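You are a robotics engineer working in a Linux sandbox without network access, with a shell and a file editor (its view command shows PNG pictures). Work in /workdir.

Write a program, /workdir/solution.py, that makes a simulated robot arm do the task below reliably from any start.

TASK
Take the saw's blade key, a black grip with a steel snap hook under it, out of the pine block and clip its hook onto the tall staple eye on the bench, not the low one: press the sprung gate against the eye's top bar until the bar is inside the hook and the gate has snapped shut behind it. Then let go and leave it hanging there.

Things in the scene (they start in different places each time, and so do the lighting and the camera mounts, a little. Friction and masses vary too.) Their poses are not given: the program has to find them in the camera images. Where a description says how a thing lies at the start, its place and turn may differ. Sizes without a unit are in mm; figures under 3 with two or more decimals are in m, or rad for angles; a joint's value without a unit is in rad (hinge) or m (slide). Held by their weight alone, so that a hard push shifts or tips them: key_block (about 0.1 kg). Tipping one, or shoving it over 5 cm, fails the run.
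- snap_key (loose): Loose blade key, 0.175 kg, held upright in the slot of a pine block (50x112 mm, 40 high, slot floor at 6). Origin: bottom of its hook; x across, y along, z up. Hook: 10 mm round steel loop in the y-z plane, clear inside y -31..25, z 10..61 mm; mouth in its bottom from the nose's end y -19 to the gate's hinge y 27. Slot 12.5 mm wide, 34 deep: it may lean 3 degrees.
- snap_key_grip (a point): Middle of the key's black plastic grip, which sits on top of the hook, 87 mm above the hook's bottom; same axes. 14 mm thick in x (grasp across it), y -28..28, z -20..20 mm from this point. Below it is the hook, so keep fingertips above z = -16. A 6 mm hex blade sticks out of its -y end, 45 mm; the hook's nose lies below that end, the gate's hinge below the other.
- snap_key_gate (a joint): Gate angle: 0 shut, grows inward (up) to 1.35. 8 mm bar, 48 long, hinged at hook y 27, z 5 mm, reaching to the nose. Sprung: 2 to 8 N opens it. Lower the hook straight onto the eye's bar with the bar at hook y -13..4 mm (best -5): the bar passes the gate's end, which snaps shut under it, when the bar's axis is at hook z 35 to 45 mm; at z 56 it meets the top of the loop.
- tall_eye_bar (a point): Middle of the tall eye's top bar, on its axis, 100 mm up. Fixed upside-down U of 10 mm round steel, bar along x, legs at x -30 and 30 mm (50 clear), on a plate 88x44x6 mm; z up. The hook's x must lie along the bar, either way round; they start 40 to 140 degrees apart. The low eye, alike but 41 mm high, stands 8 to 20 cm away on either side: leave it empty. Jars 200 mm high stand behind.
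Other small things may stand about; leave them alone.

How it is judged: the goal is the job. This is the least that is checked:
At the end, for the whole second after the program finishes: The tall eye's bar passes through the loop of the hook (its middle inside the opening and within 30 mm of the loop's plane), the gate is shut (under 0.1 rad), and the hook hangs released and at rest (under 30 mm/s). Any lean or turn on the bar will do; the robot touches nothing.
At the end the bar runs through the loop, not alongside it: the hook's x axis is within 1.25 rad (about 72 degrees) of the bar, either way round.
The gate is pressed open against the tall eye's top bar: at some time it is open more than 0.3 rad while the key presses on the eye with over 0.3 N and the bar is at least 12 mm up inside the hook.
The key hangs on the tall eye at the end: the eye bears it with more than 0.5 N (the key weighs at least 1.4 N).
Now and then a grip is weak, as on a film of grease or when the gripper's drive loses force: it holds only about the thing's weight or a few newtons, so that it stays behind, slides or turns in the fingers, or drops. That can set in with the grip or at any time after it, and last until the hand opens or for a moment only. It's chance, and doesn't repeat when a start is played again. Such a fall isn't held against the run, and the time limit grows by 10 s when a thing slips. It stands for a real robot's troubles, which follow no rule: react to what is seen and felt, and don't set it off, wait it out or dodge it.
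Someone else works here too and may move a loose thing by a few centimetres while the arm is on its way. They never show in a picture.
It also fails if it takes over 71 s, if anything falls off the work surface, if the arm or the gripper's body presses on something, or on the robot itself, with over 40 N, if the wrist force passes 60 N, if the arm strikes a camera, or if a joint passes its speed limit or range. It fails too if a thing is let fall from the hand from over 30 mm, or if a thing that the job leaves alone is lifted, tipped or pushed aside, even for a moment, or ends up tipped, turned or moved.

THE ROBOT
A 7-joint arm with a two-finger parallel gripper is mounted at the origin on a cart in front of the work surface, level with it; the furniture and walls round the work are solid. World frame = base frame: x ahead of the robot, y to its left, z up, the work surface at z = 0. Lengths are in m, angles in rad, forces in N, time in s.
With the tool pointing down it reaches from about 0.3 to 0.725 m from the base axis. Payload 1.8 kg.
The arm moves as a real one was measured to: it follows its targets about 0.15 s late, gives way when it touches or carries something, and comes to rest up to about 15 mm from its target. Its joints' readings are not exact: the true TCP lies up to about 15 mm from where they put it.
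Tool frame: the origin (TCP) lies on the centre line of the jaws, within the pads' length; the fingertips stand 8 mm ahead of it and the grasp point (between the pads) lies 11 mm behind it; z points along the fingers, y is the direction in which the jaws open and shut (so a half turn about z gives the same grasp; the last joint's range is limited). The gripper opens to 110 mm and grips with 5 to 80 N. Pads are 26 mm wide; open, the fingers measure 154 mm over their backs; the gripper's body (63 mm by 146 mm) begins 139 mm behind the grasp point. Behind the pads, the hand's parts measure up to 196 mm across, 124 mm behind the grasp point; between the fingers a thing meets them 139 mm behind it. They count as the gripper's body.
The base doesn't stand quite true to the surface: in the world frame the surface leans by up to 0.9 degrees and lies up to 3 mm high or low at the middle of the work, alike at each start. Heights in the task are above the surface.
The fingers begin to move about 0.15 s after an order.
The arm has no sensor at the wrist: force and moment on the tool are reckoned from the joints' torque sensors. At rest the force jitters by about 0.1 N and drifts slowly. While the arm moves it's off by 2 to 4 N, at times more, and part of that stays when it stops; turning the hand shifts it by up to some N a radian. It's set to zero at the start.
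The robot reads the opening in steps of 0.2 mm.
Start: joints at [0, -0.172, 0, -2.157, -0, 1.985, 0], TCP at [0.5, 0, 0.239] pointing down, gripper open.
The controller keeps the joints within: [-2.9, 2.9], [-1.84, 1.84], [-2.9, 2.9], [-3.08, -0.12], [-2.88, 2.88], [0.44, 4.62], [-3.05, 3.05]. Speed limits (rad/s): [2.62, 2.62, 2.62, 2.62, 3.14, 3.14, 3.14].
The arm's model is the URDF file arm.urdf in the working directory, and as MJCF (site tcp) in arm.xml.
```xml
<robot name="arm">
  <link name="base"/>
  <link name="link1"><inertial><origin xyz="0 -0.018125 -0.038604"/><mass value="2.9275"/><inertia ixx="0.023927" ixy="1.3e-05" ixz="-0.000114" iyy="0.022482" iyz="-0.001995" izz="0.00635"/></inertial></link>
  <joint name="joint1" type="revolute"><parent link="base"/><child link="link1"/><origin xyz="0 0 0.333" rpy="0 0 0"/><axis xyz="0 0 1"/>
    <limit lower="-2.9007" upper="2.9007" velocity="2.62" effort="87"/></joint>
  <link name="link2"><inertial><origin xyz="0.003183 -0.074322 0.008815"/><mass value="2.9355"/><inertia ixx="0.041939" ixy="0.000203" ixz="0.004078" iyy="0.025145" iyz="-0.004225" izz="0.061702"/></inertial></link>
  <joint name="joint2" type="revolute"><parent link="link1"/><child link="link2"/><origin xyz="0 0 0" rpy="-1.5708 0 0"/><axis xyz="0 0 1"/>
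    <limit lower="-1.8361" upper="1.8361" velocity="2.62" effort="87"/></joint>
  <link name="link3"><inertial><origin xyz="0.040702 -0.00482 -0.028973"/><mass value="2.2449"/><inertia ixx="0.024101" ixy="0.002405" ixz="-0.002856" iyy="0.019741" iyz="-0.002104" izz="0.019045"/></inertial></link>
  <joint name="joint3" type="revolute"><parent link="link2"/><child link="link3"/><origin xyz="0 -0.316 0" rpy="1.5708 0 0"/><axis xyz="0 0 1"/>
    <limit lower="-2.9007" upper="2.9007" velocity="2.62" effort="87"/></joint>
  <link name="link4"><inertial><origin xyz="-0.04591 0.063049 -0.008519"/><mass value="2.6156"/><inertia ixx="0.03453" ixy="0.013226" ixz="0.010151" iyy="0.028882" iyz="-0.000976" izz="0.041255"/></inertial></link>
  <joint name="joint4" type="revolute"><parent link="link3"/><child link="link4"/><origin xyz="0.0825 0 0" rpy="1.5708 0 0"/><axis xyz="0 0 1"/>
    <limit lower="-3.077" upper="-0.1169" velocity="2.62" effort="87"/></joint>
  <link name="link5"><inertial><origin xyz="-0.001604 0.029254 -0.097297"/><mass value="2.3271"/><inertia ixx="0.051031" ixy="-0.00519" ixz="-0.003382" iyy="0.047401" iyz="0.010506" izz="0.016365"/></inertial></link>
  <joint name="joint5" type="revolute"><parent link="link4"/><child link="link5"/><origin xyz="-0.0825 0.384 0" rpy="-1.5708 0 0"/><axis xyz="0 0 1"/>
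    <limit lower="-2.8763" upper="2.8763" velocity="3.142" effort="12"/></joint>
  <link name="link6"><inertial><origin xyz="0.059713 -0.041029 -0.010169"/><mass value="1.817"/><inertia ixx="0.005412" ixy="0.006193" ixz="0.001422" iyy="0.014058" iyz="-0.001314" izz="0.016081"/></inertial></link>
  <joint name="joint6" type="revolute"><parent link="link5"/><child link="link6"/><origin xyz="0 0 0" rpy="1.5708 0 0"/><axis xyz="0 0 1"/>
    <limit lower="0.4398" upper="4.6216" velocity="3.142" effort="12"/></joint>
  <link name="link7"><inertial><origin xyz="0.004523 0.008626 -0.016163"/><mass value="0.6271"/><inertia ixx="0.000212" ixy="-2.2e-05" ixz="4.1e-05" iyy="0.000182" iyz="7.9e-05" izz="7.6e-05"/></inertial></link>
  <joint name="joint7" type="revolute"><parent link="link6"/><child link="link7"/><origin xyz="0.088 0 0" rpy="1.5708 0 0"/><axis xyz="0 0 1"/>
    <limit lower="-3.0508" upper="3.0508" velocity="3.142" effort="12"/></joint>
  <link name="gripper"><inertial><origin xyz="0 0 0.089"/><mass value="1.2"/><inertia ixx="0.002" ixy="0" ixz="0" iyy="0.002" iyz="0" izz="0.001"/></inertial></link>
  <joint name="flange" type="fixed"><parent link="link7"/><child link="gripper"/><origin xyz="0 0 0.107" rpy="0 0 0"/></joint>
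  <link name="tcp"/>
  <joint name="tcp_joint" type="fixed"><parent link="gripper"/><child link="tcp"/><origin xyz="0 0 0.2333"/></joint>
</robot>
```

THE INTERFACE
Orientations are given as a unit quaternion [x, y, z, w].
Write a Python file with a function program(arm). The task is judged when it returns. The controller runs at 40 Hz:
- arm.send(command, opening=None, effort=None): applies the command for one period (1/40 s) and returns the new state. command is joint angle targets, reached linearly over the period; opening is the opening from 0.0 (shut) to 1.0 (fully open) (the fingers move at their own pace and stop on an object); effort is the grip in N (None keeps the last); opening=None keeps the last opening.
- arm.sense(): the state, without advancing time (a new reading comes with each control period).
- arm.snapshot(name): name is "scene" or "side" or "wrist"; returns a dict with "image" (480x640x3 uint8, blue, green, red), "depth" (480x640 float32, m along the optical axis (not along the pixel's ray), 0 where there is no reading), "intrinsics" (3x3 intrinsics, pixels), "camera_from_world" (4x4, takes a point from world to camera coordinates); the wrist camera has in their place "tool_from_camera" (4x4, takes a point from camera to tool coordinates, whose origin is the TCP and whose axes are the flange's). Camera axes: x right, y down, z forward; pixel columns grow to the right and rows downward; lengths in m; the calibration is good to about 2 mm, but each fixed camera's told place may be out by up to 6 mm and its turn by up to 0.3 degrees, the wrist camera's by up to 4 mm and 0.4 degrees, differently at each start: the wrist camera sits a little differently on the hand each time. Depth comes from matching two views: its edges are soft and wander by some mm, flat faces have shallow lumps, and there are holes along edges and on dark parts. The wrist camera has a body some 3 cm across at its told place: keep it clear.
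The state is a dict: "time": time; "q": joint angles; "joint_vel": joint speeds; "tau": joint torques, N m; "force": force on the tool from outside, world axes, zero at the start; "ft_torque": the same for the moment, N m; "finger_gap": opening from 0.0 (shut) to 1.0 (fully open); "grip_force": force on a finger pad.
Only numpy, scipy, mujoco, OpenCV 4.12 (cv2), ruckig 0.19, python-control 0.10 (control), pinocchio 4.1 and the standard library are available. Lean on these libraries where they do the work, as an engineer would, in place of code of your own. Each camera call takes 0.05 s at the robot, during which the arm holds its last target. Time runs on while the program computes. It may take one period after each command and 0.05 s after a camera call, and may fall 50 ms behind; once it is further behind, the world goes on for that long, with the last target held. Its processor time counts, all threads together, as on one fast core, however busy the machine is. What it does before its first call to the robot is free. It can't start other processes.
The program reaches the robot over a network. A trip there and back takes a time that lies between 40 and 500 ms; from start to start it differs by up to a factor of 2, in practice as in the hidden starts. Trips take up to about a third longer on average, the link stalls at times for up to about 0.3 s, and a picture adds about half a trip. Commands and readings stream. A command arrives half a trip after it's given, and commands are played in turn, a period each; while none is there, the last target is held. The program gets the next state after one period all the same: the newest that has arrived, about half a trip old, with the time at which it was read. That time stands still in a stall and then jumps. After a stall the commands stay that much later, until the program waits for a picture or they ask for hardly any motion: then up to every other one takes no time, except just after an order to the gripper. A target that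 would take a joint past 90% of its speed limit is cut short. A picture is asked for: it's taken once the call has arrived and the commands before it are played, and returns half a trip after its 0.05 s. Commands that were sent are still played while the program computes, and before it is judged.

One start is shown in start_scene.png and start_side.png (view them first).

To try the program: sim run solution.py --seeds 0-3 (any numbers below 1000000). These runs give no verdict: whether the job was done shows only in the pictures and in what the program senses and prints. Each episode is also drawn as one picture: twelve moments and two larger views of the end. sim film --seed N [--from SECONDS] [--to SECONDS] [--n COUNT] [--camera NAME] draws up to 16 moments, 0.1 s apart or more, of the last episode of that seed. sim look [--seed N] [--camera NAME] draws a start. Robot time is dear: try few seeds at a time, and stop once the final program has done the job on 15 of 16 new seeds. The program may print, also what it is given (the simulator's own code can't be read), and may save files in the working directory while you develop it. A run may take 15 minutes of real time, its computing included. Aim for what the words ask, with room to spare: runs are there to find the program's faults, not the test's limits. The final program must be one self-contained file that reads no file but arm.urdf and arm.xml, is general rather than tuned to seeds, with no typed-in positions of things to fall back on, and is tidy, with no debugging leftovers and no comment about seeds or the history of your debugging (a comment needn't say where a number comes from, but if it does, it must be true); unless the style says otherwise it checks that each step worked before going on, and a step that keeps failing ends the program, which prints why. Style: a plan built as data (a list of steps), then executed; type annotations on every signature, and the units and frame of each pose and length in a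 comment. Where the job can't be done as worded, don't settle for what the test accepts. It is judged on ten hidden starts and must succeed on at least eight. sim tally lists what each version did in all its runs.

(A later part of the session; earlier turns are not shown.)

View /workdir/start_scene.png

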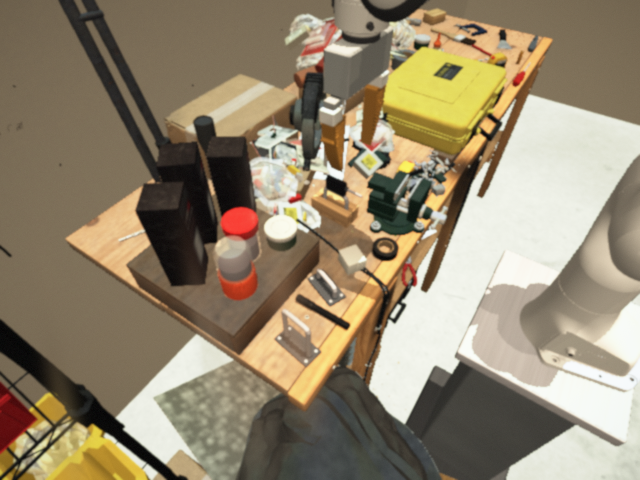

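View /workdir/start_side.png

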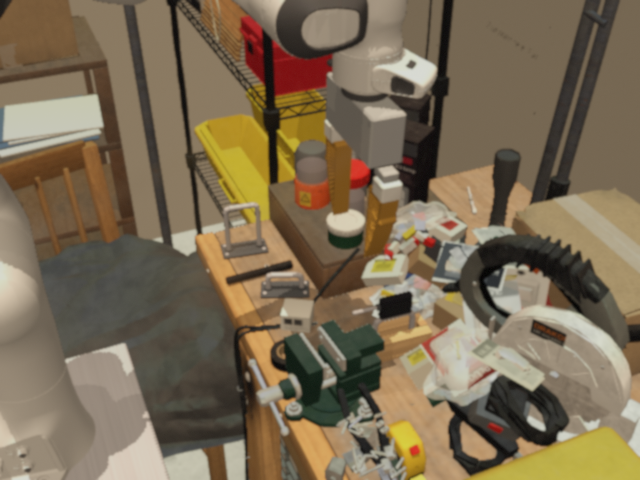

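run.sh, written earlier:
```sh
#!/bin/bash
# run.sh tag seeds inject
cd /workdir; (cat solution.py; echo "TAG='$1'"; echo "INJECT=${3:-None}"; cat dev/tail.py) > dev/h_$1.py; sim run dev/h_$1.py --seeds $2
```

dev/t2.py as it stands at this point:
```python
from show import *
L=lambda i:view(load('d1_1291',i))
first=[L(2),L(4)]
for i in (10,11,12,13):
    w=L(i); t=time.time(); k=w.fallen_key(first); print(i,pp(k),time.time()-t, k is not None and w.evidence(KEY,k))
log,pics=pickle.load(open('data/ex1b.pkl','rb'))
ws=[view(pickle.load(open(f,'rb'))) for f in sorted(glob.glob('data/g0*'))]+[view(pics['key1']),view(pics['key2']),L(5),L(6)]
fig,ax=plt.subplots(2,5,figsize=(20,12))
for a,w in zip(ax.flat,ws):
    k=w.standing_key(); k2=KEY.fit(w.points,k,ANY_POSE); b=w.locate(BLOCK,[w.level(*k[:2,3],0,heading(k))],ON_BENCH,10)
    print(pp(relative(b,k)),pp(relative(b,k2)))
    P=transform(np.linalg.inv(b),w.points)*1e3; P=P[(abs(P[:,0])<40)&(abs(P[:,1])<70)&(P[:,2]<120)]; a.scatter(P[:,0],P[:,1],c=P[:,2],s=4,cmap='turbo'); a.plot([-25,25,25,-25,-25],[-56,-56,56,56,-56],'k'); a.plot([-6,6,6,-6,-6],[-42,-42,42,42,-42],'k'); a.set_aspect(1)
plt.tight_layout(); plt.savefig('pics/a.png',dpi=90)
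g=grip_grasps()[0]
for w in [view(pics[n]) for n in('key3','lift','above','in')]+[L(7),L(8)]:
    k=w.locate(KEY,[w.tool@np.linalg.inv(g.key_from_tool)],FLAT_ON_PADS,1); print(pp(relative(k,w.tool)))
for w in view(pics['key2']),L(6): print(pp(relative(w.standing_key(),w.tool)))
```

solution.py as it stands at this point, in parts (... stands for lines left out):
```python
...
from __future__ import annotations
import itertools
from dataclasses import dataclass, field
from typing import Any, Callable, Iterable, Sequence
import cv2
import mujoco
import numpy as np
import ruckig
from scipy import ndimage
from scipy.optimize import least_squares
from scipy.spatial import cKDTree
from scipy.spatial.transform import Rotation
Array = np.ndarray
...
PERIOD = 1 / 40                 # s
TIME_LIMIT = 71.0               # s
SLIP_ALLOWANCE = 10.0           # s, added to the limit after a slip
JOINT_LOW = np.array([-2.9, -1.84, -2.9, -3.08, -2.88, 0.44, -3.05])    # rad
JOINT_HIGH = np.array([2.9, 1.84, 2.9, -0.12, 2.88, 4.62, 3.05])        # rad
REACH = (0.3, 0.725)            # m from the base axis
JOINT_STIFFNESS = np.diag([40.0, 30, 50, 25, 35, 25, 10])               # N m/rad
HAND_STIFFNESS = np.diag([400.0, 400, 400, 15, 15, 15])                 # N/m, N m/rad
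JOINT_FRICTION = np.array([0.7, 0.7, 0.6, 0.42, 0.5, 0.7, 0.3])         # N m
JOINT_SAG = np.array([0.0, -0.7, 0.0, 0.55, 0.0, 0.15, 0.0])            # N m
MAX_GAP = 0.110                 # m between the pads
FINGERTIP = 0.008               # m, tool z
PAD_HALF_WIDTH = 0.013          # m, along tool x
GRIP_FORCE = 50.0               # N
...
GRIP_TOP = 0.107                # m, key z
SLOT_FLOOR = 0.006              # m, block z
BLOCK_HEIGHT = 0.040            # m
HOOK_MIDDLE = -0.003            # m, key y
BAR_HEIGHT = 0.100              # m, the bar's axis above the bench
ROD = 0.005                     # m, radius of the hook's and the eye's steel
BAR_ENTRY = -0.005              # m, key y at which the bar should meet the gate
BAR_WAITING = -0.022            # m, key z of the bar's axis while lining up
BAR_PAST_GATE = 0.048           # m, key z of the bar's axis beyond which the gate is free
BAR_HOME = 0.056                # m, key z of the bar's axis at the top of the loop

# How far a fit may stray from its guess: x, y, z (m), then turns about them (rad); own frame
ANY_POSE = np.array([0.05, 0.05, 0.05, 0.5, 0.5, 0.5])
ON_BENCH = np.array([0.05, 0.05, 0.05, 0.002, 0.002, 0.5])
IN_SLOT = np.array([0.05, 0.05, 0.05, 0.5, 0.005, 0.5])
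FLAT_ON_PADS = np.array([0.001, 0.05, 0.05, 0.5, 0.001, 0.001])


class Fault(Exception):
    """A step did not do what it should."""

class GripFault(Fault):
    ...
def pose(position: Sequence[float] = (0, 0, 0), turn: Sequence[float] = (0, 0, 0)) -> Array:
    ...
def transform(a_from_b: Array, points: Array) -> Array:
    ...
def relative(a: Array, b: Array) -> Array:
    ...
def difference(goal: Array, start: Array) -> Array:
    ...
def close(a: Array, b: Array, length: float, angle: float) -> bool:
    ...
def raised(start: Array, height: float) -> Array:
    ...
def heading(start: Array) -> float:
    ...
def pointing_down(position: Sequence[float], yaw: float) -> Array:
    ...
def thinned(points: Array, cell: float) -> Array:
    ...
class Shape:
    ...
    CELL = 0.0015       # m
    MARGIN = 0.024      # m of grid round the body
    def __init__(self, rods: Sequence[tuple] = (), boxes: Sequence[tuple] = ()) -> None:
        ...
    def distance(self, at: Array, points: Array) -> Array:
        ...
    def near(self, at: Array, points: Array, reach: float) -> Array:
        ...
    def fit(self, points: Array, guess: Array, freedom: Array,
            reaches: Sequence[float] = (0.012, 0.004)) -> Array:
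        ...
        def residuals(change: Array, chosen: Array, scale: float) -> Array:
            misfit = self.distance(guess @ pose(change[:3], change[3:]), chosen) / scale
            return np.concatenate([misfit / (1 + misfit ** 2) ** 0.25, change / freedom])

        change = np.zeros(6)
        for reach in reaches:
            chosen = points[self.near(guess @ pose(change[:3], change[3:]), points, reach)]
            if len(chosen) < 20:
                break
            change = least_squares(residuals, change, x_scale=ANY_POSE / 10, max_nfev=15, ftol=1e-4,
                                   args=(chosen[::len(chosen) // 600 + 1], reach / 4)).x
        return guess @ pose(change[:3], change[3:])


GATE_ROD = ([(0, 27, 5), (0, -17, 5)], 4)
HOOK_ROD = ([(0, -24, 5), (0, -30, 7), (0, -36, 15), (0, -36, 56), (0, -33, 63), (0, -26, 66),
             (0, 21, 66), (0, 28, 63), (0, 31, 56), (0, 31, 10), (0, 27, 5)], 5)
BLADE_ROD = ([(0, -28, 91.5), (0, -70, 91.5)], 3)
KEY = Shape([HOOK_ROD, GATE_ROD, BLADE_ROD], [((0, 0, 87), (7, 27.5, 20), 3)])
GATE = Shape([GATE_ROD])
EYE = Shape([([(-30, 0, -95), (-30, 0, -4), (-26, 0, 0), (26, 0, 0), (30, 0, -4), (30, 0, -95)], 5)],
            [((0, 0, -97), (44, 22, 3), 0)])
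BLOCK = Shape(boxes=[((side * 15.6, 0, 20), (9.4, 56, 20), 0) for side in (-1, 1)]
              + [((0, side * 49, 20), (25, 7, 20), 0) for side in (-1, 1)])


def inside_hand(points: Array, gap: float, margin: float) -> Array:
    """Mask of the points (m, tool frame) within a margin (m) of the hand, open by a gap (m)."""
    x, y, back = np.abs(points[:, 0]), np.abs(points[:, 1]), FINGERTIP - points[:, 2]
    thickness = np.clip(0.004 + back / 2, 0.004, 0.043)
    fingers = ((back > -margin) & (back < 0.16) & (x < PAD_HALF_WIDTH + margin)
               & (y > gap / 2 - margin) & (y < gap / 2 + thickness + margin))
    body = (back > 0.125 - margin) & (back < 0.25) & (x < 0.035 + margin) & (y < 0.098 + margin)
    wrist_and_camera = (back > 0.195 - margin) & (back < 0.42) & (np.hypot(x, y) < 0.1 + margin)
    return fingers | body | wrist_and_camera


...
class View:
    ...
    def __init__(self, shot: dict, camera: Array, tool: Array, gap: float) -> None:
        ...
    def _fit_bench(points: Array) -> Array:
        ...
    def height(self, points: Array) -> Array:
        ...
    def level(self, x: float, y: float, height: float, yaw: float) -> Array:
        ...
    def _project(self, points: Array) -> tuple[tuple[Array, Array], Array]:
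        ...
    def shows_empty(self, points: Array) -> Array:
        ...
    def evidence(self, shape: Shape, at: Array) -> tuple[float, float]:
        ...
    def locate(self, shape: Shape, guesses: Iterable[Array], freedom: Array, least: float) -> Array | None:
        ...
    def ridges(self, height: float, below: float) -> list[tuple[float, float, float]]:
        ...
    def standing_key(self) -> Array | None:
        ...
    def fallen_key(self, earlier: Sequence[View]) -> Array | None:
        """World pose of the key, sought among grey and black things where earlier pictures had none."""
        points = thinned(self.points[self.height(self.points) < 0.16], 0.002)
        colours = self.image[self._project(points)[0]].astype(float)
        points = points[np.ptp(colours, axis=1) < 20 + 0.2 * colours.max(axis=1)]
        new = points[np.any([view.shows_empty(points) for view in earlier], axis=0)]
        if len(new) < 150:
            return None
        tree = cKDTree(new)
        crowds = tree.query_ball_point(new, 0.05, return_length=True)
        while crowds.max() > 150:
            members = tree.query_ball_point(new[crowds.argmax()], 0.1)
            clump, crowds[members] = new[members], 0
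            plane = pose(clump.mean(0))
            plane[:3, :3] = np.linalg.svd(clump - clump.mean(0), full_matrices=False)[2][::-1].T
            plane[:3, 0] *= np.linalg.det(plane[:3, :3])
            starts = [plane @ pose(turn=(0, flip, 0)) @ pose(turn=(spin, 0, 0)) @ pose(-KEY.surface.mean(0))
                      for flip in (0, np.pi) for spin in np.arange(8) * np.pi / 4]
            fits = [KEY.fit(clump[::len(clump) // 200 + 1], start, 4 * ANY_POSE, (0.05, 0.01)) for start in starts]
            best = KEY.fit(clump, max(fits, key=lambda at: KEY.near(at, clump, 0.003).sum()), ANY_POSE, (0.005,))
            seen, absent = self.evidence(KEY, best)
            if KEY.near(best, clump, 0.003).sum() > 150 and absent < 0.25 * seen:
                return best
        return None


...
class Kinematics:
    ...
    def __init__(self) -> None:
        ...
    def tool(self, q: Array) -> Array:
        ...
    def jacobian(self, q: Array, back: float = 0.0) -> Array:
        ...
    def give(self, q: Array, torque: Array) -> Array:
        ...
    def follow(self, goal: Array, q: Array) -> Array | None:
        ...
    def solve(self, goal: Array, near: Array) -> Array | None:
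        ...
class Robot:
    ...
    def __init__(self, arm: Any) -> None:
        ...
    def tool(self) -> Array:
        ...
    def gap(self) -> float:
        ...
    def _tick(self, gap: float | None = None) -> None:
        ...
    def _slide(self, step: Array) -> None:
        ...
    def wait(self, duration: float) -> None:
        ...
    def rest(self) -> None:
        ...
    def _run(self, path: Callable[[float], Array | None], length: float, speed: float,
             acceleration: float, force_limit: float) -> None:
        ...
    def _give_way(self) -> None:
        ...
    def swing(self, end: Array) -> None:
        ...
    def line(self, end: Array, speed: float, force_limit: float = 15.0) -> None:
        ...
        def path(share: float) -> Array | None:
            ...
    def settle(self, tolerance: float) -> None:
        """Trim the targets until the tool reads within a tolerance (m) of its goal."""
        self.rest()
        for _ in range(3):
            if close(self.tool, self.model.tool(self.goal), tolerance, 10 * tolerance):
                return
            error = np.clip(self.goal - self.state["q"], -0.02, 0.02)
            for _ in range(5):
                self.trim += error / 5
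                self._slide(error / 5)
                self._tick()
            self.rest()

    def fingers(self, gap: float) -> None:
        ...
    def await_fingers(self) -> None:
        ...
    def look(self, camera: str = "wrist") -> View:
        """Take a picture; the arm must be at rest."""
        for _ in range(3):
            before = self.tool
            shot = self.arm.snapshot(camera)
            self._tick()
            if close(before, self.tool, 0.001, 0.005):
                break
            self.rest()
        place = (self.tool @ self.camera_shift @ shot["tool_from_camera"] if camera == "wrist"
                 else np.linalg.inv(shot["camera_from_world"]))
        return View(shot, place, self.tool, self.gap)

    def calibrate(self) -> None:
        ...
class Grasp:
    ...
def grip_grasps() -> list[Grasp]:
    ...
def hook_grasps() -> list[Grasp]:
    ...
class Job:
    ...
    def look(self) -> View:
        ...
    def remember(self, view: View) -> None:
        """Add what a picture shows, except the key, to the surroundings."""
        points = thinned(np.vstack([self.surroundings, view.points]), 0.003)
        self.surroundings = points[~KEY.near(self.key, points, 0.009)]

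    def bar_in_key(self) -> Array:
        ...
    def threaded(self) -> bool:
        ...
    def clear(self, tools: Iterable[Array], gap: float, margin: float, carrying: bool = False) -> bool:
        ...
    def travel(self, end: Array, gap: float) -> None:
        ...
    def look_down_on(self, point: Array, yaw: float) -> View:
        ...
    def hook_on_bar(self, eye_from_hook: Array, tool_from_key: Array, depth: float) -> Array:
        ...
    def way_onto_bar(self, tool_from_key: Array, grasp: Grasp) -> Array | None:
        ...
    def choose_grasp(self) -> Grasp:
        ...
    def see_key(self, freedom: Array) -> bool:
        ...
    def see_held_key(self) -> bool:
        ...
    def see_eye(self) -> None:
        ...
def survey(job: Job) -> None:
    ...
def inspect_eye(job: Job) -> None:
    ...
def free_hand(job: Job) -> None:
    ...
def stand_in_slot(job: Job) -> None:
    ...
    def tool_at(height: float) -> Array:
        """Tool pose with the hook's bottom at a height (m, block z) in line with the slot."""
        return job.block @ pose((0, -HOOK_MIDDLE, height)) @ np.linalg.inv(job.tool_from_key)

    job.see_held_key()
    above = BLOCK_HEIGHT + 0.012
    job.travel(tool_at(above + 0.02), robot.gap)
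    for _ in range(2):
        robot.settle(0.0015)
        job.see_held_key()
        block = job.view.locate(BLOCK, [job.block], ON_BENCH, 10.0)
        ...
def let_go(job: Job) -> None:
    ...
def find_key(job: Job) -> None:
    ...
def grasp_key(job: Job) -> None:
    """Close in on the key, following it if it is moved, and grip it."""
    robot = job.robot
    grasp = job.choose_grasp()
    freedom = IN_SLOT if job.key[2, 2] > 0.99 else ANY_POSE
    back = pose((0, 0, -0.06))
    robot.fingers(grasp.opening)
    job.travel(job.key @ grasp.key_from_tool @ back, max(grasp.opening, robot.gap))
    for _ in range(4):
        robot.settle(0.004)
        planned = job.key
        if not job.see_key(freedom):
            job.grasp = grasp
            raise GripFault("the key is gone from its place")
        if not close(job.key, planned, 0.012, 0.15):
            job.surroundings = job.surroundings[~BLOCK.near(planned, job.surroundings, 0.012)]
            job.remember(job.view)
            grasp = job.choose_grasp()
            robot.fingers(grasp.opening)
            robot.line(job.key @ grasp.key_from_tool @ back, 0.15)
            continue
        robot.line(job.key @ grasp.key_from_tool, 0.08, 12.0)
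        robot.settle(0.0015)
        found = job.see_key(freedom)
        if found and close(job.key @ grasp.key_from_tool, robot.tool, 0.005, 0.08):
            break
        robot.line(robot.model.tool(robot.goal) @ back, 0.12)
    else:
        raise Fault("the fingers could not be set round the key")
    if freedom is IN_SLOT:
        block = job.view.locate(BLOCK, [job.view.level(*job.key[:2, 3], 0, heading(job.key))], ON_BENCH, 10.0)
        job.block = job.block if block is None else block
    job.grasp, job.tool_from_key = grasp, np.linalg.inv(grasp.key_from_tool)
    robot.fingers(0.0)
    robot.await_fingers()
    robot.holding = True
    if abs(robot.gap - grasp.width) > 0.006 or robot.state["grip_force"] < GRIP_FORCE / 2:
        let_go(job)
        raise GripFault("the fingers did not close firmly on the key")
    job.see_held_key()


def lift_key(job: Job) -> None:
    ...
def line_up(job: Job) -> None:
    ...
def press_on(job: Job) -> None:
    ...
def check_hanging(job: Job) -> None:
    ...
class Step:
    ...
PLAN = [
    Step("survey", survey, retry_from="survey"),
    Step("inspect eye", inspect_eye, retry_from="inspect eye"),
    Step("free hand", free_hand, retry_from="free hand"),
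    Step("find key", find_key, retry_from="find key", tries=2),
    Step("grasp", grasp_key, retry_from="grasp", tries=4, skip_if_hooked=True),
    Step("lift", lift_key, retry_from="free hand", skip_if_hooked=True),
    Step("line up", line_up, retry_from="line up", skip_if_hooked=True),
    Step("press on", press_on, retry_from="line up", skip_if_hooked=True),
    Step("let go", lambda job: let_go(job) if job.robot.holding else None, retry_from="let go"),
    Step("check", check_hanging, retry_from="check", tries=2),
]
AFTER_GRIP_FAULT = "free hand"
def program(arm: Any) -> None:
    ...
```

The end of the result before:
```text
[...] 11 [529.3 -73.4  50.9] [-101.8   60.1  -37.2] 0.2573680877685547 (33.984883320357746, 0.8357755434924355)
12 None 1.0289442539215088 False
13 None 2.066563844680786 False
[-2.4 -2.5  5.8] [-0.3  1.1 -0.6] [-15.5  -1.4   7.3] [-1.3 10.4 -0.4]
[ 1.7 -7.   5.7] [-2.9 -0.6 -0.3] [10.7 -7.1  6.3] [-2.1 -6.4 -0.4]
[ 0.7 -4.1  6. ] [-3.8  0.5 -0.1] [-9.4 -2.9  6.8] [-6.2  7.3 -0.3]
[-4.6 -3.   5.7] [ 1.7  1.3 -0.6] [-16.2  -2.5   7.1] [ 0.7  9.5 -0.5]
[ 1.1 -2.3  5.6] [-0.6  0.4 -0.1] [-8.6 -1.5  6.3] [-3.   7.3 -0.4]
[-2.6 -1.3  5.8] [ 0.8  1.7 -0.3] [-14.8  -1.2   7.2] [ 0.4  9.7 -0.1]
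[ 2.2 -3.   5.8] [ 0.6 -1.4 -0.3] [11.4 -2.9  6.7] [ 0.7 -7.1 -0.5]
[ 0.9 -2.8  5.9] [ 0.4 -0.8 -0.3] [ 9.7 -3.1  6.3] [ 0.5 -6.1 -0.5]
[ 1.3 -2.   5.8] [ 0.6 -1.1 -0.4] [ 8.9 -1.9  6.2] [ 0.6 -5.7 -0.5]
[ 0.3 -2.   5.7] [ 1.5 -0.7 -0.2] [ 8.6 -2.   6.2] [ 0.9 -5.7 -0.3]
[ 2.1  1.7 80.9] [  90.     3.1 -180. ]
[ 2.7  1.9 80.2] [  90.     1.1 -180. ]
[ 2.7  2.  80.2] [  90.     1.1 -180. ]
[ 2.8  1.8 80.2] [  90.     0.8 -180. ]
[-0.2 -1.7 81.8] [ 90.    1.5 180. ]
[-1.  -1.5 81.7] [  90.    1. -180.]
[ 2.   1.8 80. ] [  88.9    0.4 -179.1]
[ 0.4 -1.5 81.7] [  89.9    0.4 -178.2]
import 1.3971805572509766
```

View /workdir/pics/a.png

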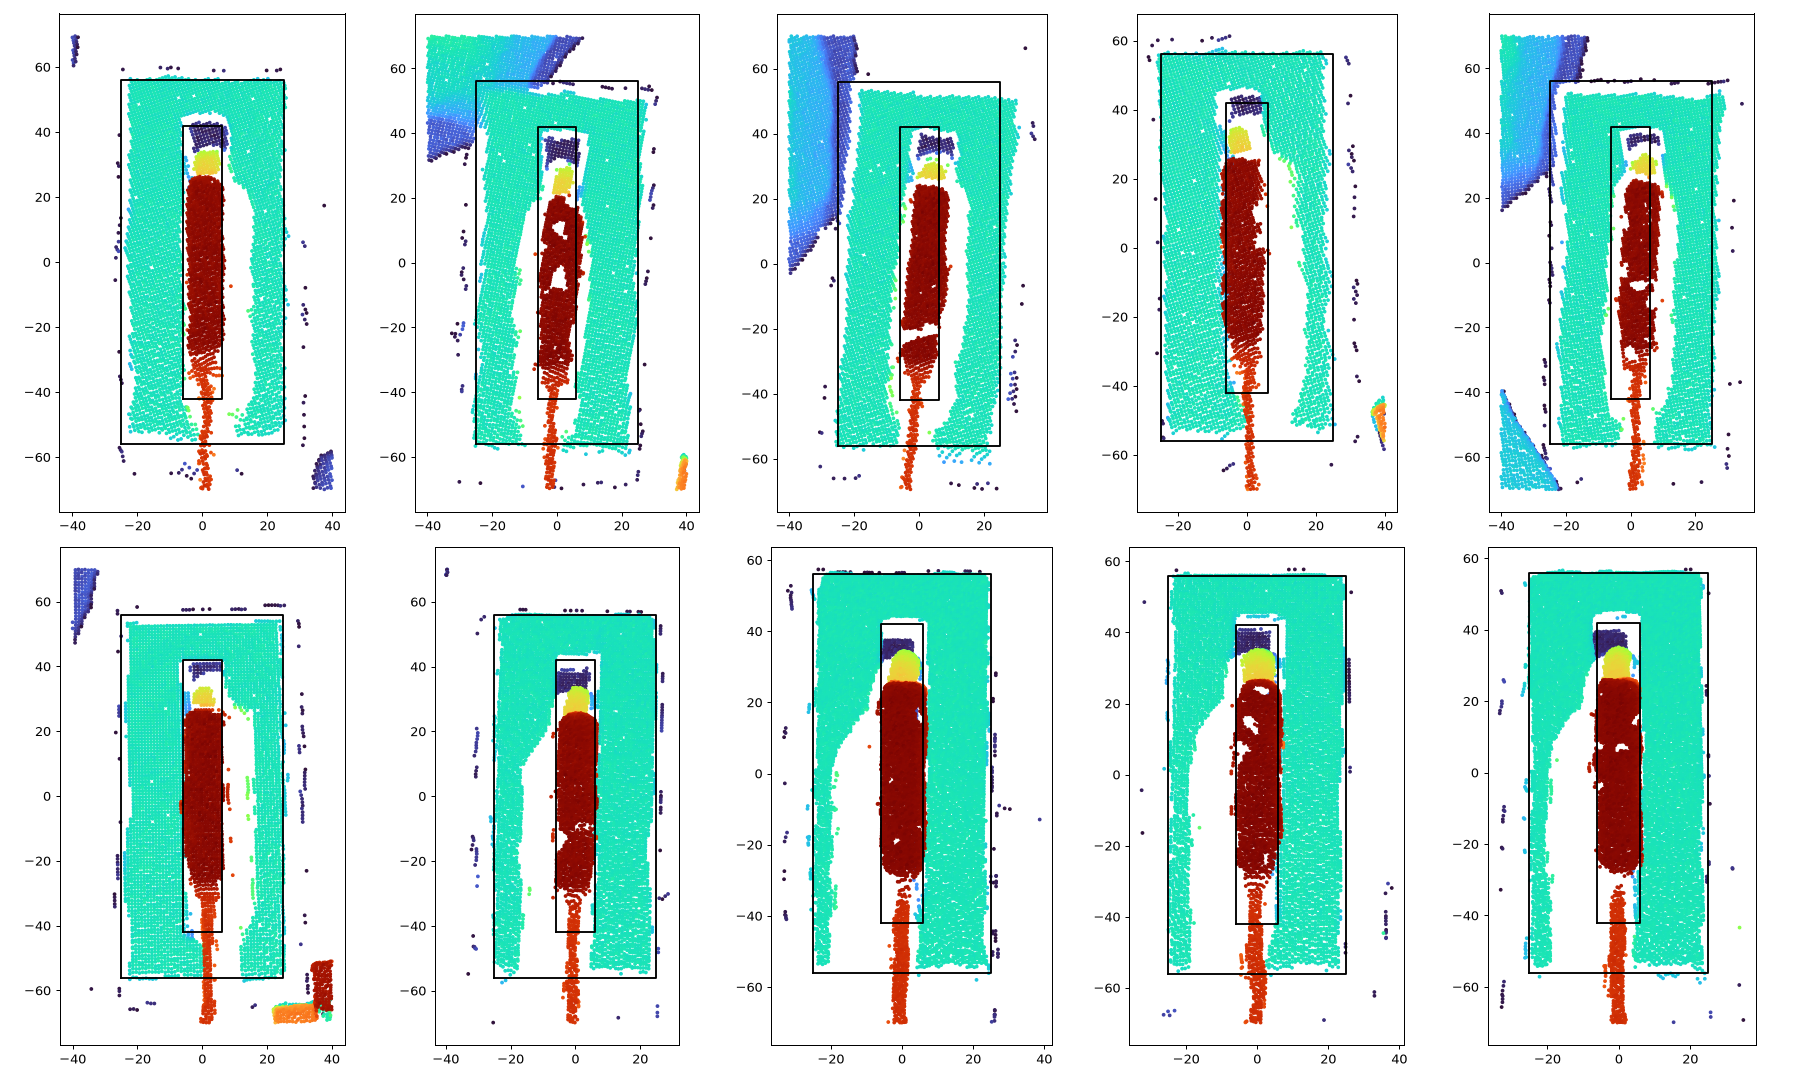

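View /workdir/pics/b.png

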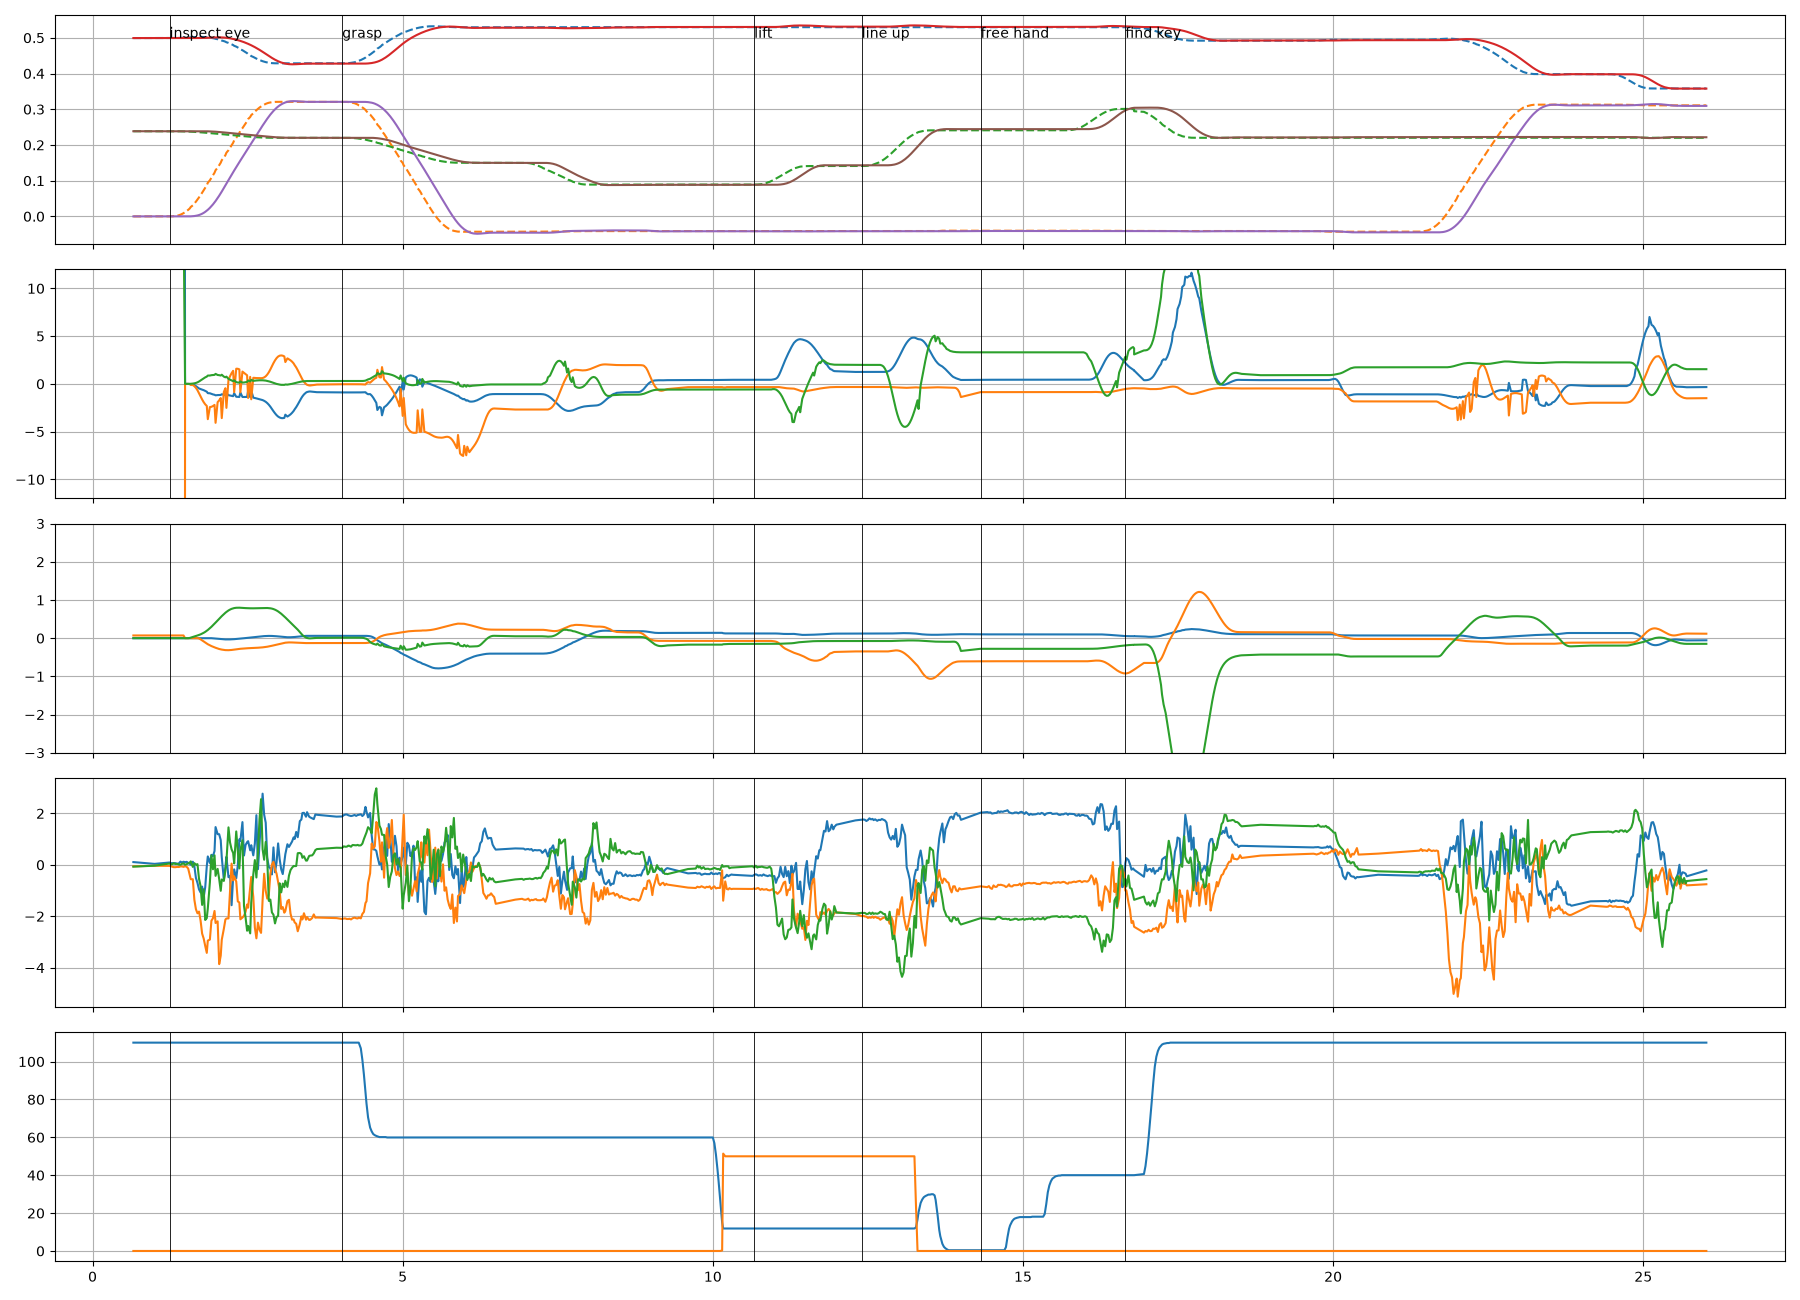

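```bash
cd /workdir; python - <<'E'
s=open('solution.py').read()
a=s.index("BLOCK = Shape"); b=s.index("\n\ndef inside_hand")
s=s[:a]+'''BLOCK_TOP = Shape(boxes=[((side * 15.6, 0, 39), (8, 55, 1), 0) for side in (-1, 1)]
                  + [((0, side * 50, 39), (23.6, 5, 1), 0) for side in (-1, 1)])
'''+s[b:]
s=s.replace("IN_SLOT = np.array([0.05, 0.05, 0.05, 0.5, 0.005, 0.5])","IN_SLOT = np.array([0.05, 0.05, 0.05, 0.5, 0.001, 0.5])")
s=s.replace("            job.surroundings = job.surroundings[~BLOCK.near(planned, job.surroundings, 0.012)]\n","")
s=s.replace("locate(BLOCK,","locate(BLOCK_TOP,")
s=s.replace('''        """Add what a picture shows, except the key, to the surroundings."""
        points = thinned(np.vstack([self.surroundings, view.points]), 0.003)''','''        """Bring the surroundings up to date with a picture, leaving out the key."""
        kept = self.surroundings[~view.shows_empty(self.surroundings)]
        points = thinned(np.vstack([kept, view.points]), 0.003)''')
s=s.replace("        while crowds.max() > 150:\n","        for _ in range(3):\n            if crowds.max() < 150:\n                break\n")
open('solution.py','w').write(s)
E
sed -i 's/BLOCK,/BLOCK_TOP,/; s/^for i in (10,11,12,13)/for i in (10,)/' dev/t2.py; cat >> dev/t2.py <<'E'
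for a,c in ((view(pics['key2']),view(pics['lift'])),(L(6),L(8))):
  k=a.standing_key(); b=a.locate(BLOCK_TOP,[a.level(*k[:2,3],0,heading(k))],ON_BENCH,10)
  for dx in (-.006,0,.006):
    b2=c.locate(BLOCK_TOP,[b@pose((dx,dx,0))],ON_BENCH,3); print(pp(relative(b,b2)),c.evidence(BLOCK_TOP,b2))
E
python dev/t2.py | cut -c1-100; time dev/run.sh n1 10-13
```

```text
import 1.5815491676330566
10 [530.  -73.2  50.6] [-102.    59.9  -37.1] 0.26532506942749023 (33.933562357338914, 1.08526903690
[-2.  -3.8  4.8] [-0.5  0.1 -0.7] [-16.3  -2.6   6.2] [-1.3 10.  -0.4]
[ 1.3 -4.1  4.8] [-1.2 -0.  -0.2] [11.3 -3.8  5.4] [ 0.2 -6.6 -0.1]
[-1.2 -1.6  5.1] [ 0.   0.1 -0.3] [-11.4  -0.9   5.9] [-1.8  7.4 -0.3]
[-2.9 -4.   5.1] [-0.1  0.1 -0.9] [-15.3  -3.    6.3] [-1.2  9.  -0.2]
[-1.2  1.   4.6] [ 1.4  0.  -0.2] [-11.    1.    5.2] [-0.5  6.9 -0.1]
[-1.7  0.2  4.9] [-0.6  0.1 -0.2] [-13.6   0.3   5.8] [-0.7  8.2 -0.2]
[ 1.  -3.7  4.9] [ 1.6 -0.1 -0.5] [10.  -3.5  5.5] [ 1.7 -6.  -0.5]
[ 0.2 -3.1  4.7] [ 0.9 -0.1 -0.3] [ 9.3 -3.3  5.2] [ 1.5 -5.6 -0.5]
[ 0.4 -3.3  4.9] [ 1.2 -0.1 -0.4] [ 7.8 -3.5  5.3] [ 1.8 -4.8 -0.6]
[-0.  -2.8  5.1] [ 1.2 -0.1 -0.2] [ 8.3 -2.8  5.5] [ 1.2 -5.1 -0.3]
[ 2.1  1.7 80.9] [  90.     3.1 -180. ]
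[ 2.7  1.9 80.2] [  90.     1.1 -180. ]
[ 2.7  2.  80.2] [  90.     1.1 -180. ]
[ 2.8  1.8 80.2] [  90.     0.8 -180. ]
[-0.2 -1.7 81.8] [ 90.    1.5 180. ]
[-1.  -1.5 81.7] [  90.    1. -180.]
[ 2.1  1.7 80.1] [  88.9    0.4 -179.9]
[ 0.6 -1.6 81.6] [  90.     0.4 -178.8]
[0.9 2.  0.3] [-0.9 -0.  -0. ] (22.150120467106902, 0.0)
[0.9 2.  0.3] [-1. -0. -0.] (22.149657846418087, 0.0)
[0.9 2.  0.3] [-1. -0. -0.] (22.171785685576346, 0.0)
[1.4 0.2 0.4] [-0.4  0.  -0. ] (17.712335164782036, 0.0)
[1.4 0.2 0.4] [-0.4  0.  -0. ] (17.7123371888104, 0.0)
[1.4 0.2 0.4] [-0.4  0.  -0. ] (17.71233919879183, 0.0)
seed 10: ran (29.87 s, 2.07 s of it while the program computed)
  peaks (forces smoothed over 0.04 s; joint_speed as a share of its limit): {'wrist_N': 2.98, 'joint_speed': 0.37}
  printed:
    /workdir/data/n1_1494
      [1.2 #3] survey: gap 110.0 F 0 bar  key [529.   -9.9   6.8] [-96.7  -0.2   0.6] lag 0.24
      [6.2 #4] inspect eye: gap 110.0 F 0 bar  key [529.   -9.9   6.8] [-96.7  -0.2   0.6] 
      [6.2 #4] free hand: gap 110.0 F 0 bar  key [529.   -9.9   6.8] [-96.7  -0.2   0.6] 
      [6.2 #4] find key: gap 110.0 F 0 bar  key [529.   -9.9   6.8] [-96.7  -0.2   0.6] 
      [15.9 #7] grasp: gap 11.9 F 50 bar  held [-0.   0.6 84.7] [  90.   -28.5 -179.9] 
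      [18.3 #8] lift: gap 11.9 F 50 bar  held [ 0.5 -0.1 84.6] [  90.   -28.6 -179.9] 
      [25.6 #9] line up: gap 11.9 F 50 bar [ -2.3  -4.9 -36. ] [-0.1  0.5 -0.3] held [ 0.9  0.4 84.7] [  90.   -28.4 -179.9] 
    25.6 s, line up: the tall eye is not to be seen
      [27.2 #10] line up: gap 11.9 F 50 bar [ -2.5  -5.6 -36.9] [-0.1  0.7 -0.4] held [ 0.9  0.4 84.7] [  90.   -28.3 -179.9] 
    27.2 s, line up: the tall eye is not to be seen
      [28.4 #11] line up: gap 11.9 F 50 bar [ -2.1  -6.4 -37.4] [-0.2  0.7 -0.6] held [ 0.8  0.9 84.6] [  90.   -28.1 -179.9] 
    28.4 s, line up: the tall eye is not to be seen
    Giving up: 'line up' failed 3 times.
seed 11: ran (33.99 s, 0.94 s of it while the program computed)
  peaks (forces smoothed over 0.04 s; joint_speed as a share of its limit): {'wrist_N': 4.54, 'joint_speed': 0.24}
  printed:
    /workdir/data/n1_1496
      [1.2 #3] survey: gap 110.0 F 0 bar  key [543.6 -41.    8.6] [-88.8  -0.7   0.1] lag 0.31
      [5.4 #4] inspect eye: gap 110.0 F 0 bar  key [543.6 -41.    8.6] [-88.8  -0.7   0.1] 
      [5.4 #4] free hand: gap 110.0 F 0 bar  key [543.6 -41.    8.6] [-88.8  -0.7   0.1] 
      [5.4 #4] find key: gap 110.0 F 0 bar  key [543.6 -41.    8.6] [-88.8  -0.7   0.1] 
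      [11.7 #7] grasp: gap 11.9 F 50 bar  held [-0.2 -3.7 81.4] [  90.    1. -180.] 
      [13.7 #8] lift: gap 11.9 F 50 bar  held [ 0.1 -3.7 81.3] [  90.     0.5 -180. ] 
      [20.5 #10] line up: gap 11.9 F 50 bar [ -0.8  -5.5 -23. ] [0.3 0.2 0.1] held [ 0.1 -3.9 81.4] [  90.     0.6 -180. ] 
      [26.4 #13] press on: gap 11.9 F 50 bar [-0.4 -2.7 57. ] [ 0.1 -0.1  0.6] held [ 0.1 -3.8 81.3] [  90.     0.4 -179.9] 
      [28.7 #13] let go: gap 40.0 F 0 bar  key [406.1 163.2  45.7] [-23.7  -1.1  -0.2] 
      [32.5 #18] check: gap 40.0 F 0 bar [-0.3 -3.3 56.8] [ 0.8 -0.7 -6. ] key [410.6 169.4  48.7] [-24.4  -0.4   6.5] 
    32.5 s: the key hangs on the tall eye.
seed 12: ran (33.11 s, 1.12 s of it while the program computed)
  peaks (forces smoothed over 0.04 s; joint_speed as a share of its limit): {'wrist_N': 4.95, 'joint_speed': 0.22}
  printed:
    /workdir/data/n1_1497
      [1.3 #3] survey: gap 110.0 F 0 bar  key [546.  -18.8  12.2] [-86.1  -0.3   0.2] lag 0.26
      [4.6 #4] inspect eye: gap 110.0 F 0 bar  key [546.  -18.8  12.2] [-86.1  -0.3   0.2] 
      [4.6 #4] free hand: gap 110.0 F 0 bar  key [546.  -18.8  12.2] [-86.1  -0.3   0.2] 
      [4.6 #4] find key: gap 110.0 F 0 bar  key [546.  -18.8  12.2] [-86.1  -0.3   0.2] 
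      [11.7 #7] grasp: gap 11.9 F 50 bar  held [ 0.2 -2.5 81.9] [ 90.    1.2 180. ] 
      [13.6 #8] lift: gap 11.9 F 50 bar  held [ 0.1 -2.6 81.8] [ 90.    0.6 180. ] 
      [20.0 #10] line up: gap 11.9 F 50 bar [  0.4  -3.8 -20.6] [ 0.3 -0.   0.2] held [ 0.3 -2.7 81.7] [  90.     0.4 -180. ] 
      [25.6 #13] press on: gap 11.9 F 50 bar [-1.  -1.5 57.2] [-0.2 -0.2  0. ] held [ 0.1 -2.5 81.7] [  90.     0.7 -180. ] 
      [27.9 #13] let go: gap 40.0 F 0 bar  key [421.2 323.9  51.5] [-8.3 -0.8  0.2] 
      [31.6 #18] check: gap 40.0 F 0 bar [-0.  -2.1 57. ] [-0.1 -0.8 -9.2] key [423.  334.1  54.1] [-8.3 -0.2  9.5] 
    31.6 s: the key hangs on the tall eye.
seed 13: ran (37.78 s, 1.11 s of it while the program computed)
  peaks (forces smoothed over 0.04 s; joint_speed as a share of its limit): {'wrist_N': 4.4, 'joint_speed': 0.21}
  printed:
    /workdir/data/n1_1499
      [1.2 #3] survey: gap 110.0 F 0 bar  key [537.6 -41.6  10.5] [-105.9   -0.4    0.4] lag 0.29
      [4.6 #4] inspect eye: gap 110.0 F 0 bar  key [537.6 -41.6  10.5] [-105.9   -0.4    0.4] 
      [4.6 #4] free hand: gap 110.0 F 0 bar  key [537.6 -41.6  10.5] [-105.9   -0.4    0.4] 
      [4.6 #4] find key: gap 110.0 F 0 bar  key [537.6 -41.6  10.5] [-105.9   -0.4    0.4] 
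      [13.1 #7] grasp: gap 11.9 F 50 bar  held [ 0.5 -1.5 83.6] [  90.     1.2 -180. ] 
      [15.0 #8] lift: gap 11.9 F 50 bar  held [-0.1 -1.2 83.4] [  90.     0.4 -180. ] 
      [24.0 #10] line up: gap 11.9 F 50 bar [  0.6  -6.1 -22.4] [-0.2  0.1 -0.2] held [ 0.3 -1.4 83.4] [  90.     0.5 -180. ] 
      [30.2 #13] press on: gap 11.9 F 50 bar [ 0.3 -2.3 56.4] [-0.5 -0.1  0.5] held [ 0.2 -1.4 83.3] [ 9.000e+01  1.000e-01 -1.799e+02] 
      [32.5 #13] let go: gap 40.0 F 0 bar  key [424.7 308.8  49.9] [-22.7  -1.1   0.4] 
      [36.2 #18] check: gap 40.0 F 0 bar [ 1.2 -3.1 56.4] [ 0.9 -0.3 -8.7] key [431.  318.9  52.8] [-23.5  -0.6   9.6] 
    36.2 s: the key hangs on the tall eye.
seed 10 drawn, picture: /workdir/pics/film_12_10.png
seed 11 drawn, picture: /workdir/pics/film_12_11.png
seed 12 drawn, picture: /workdir/pics/film_12_12.png
seed 13 drawn, picture: /workdir/pics/film_12_13.png
4 run

real	1m39.593s
user	0m0.048s
sys	0m0.011s
```

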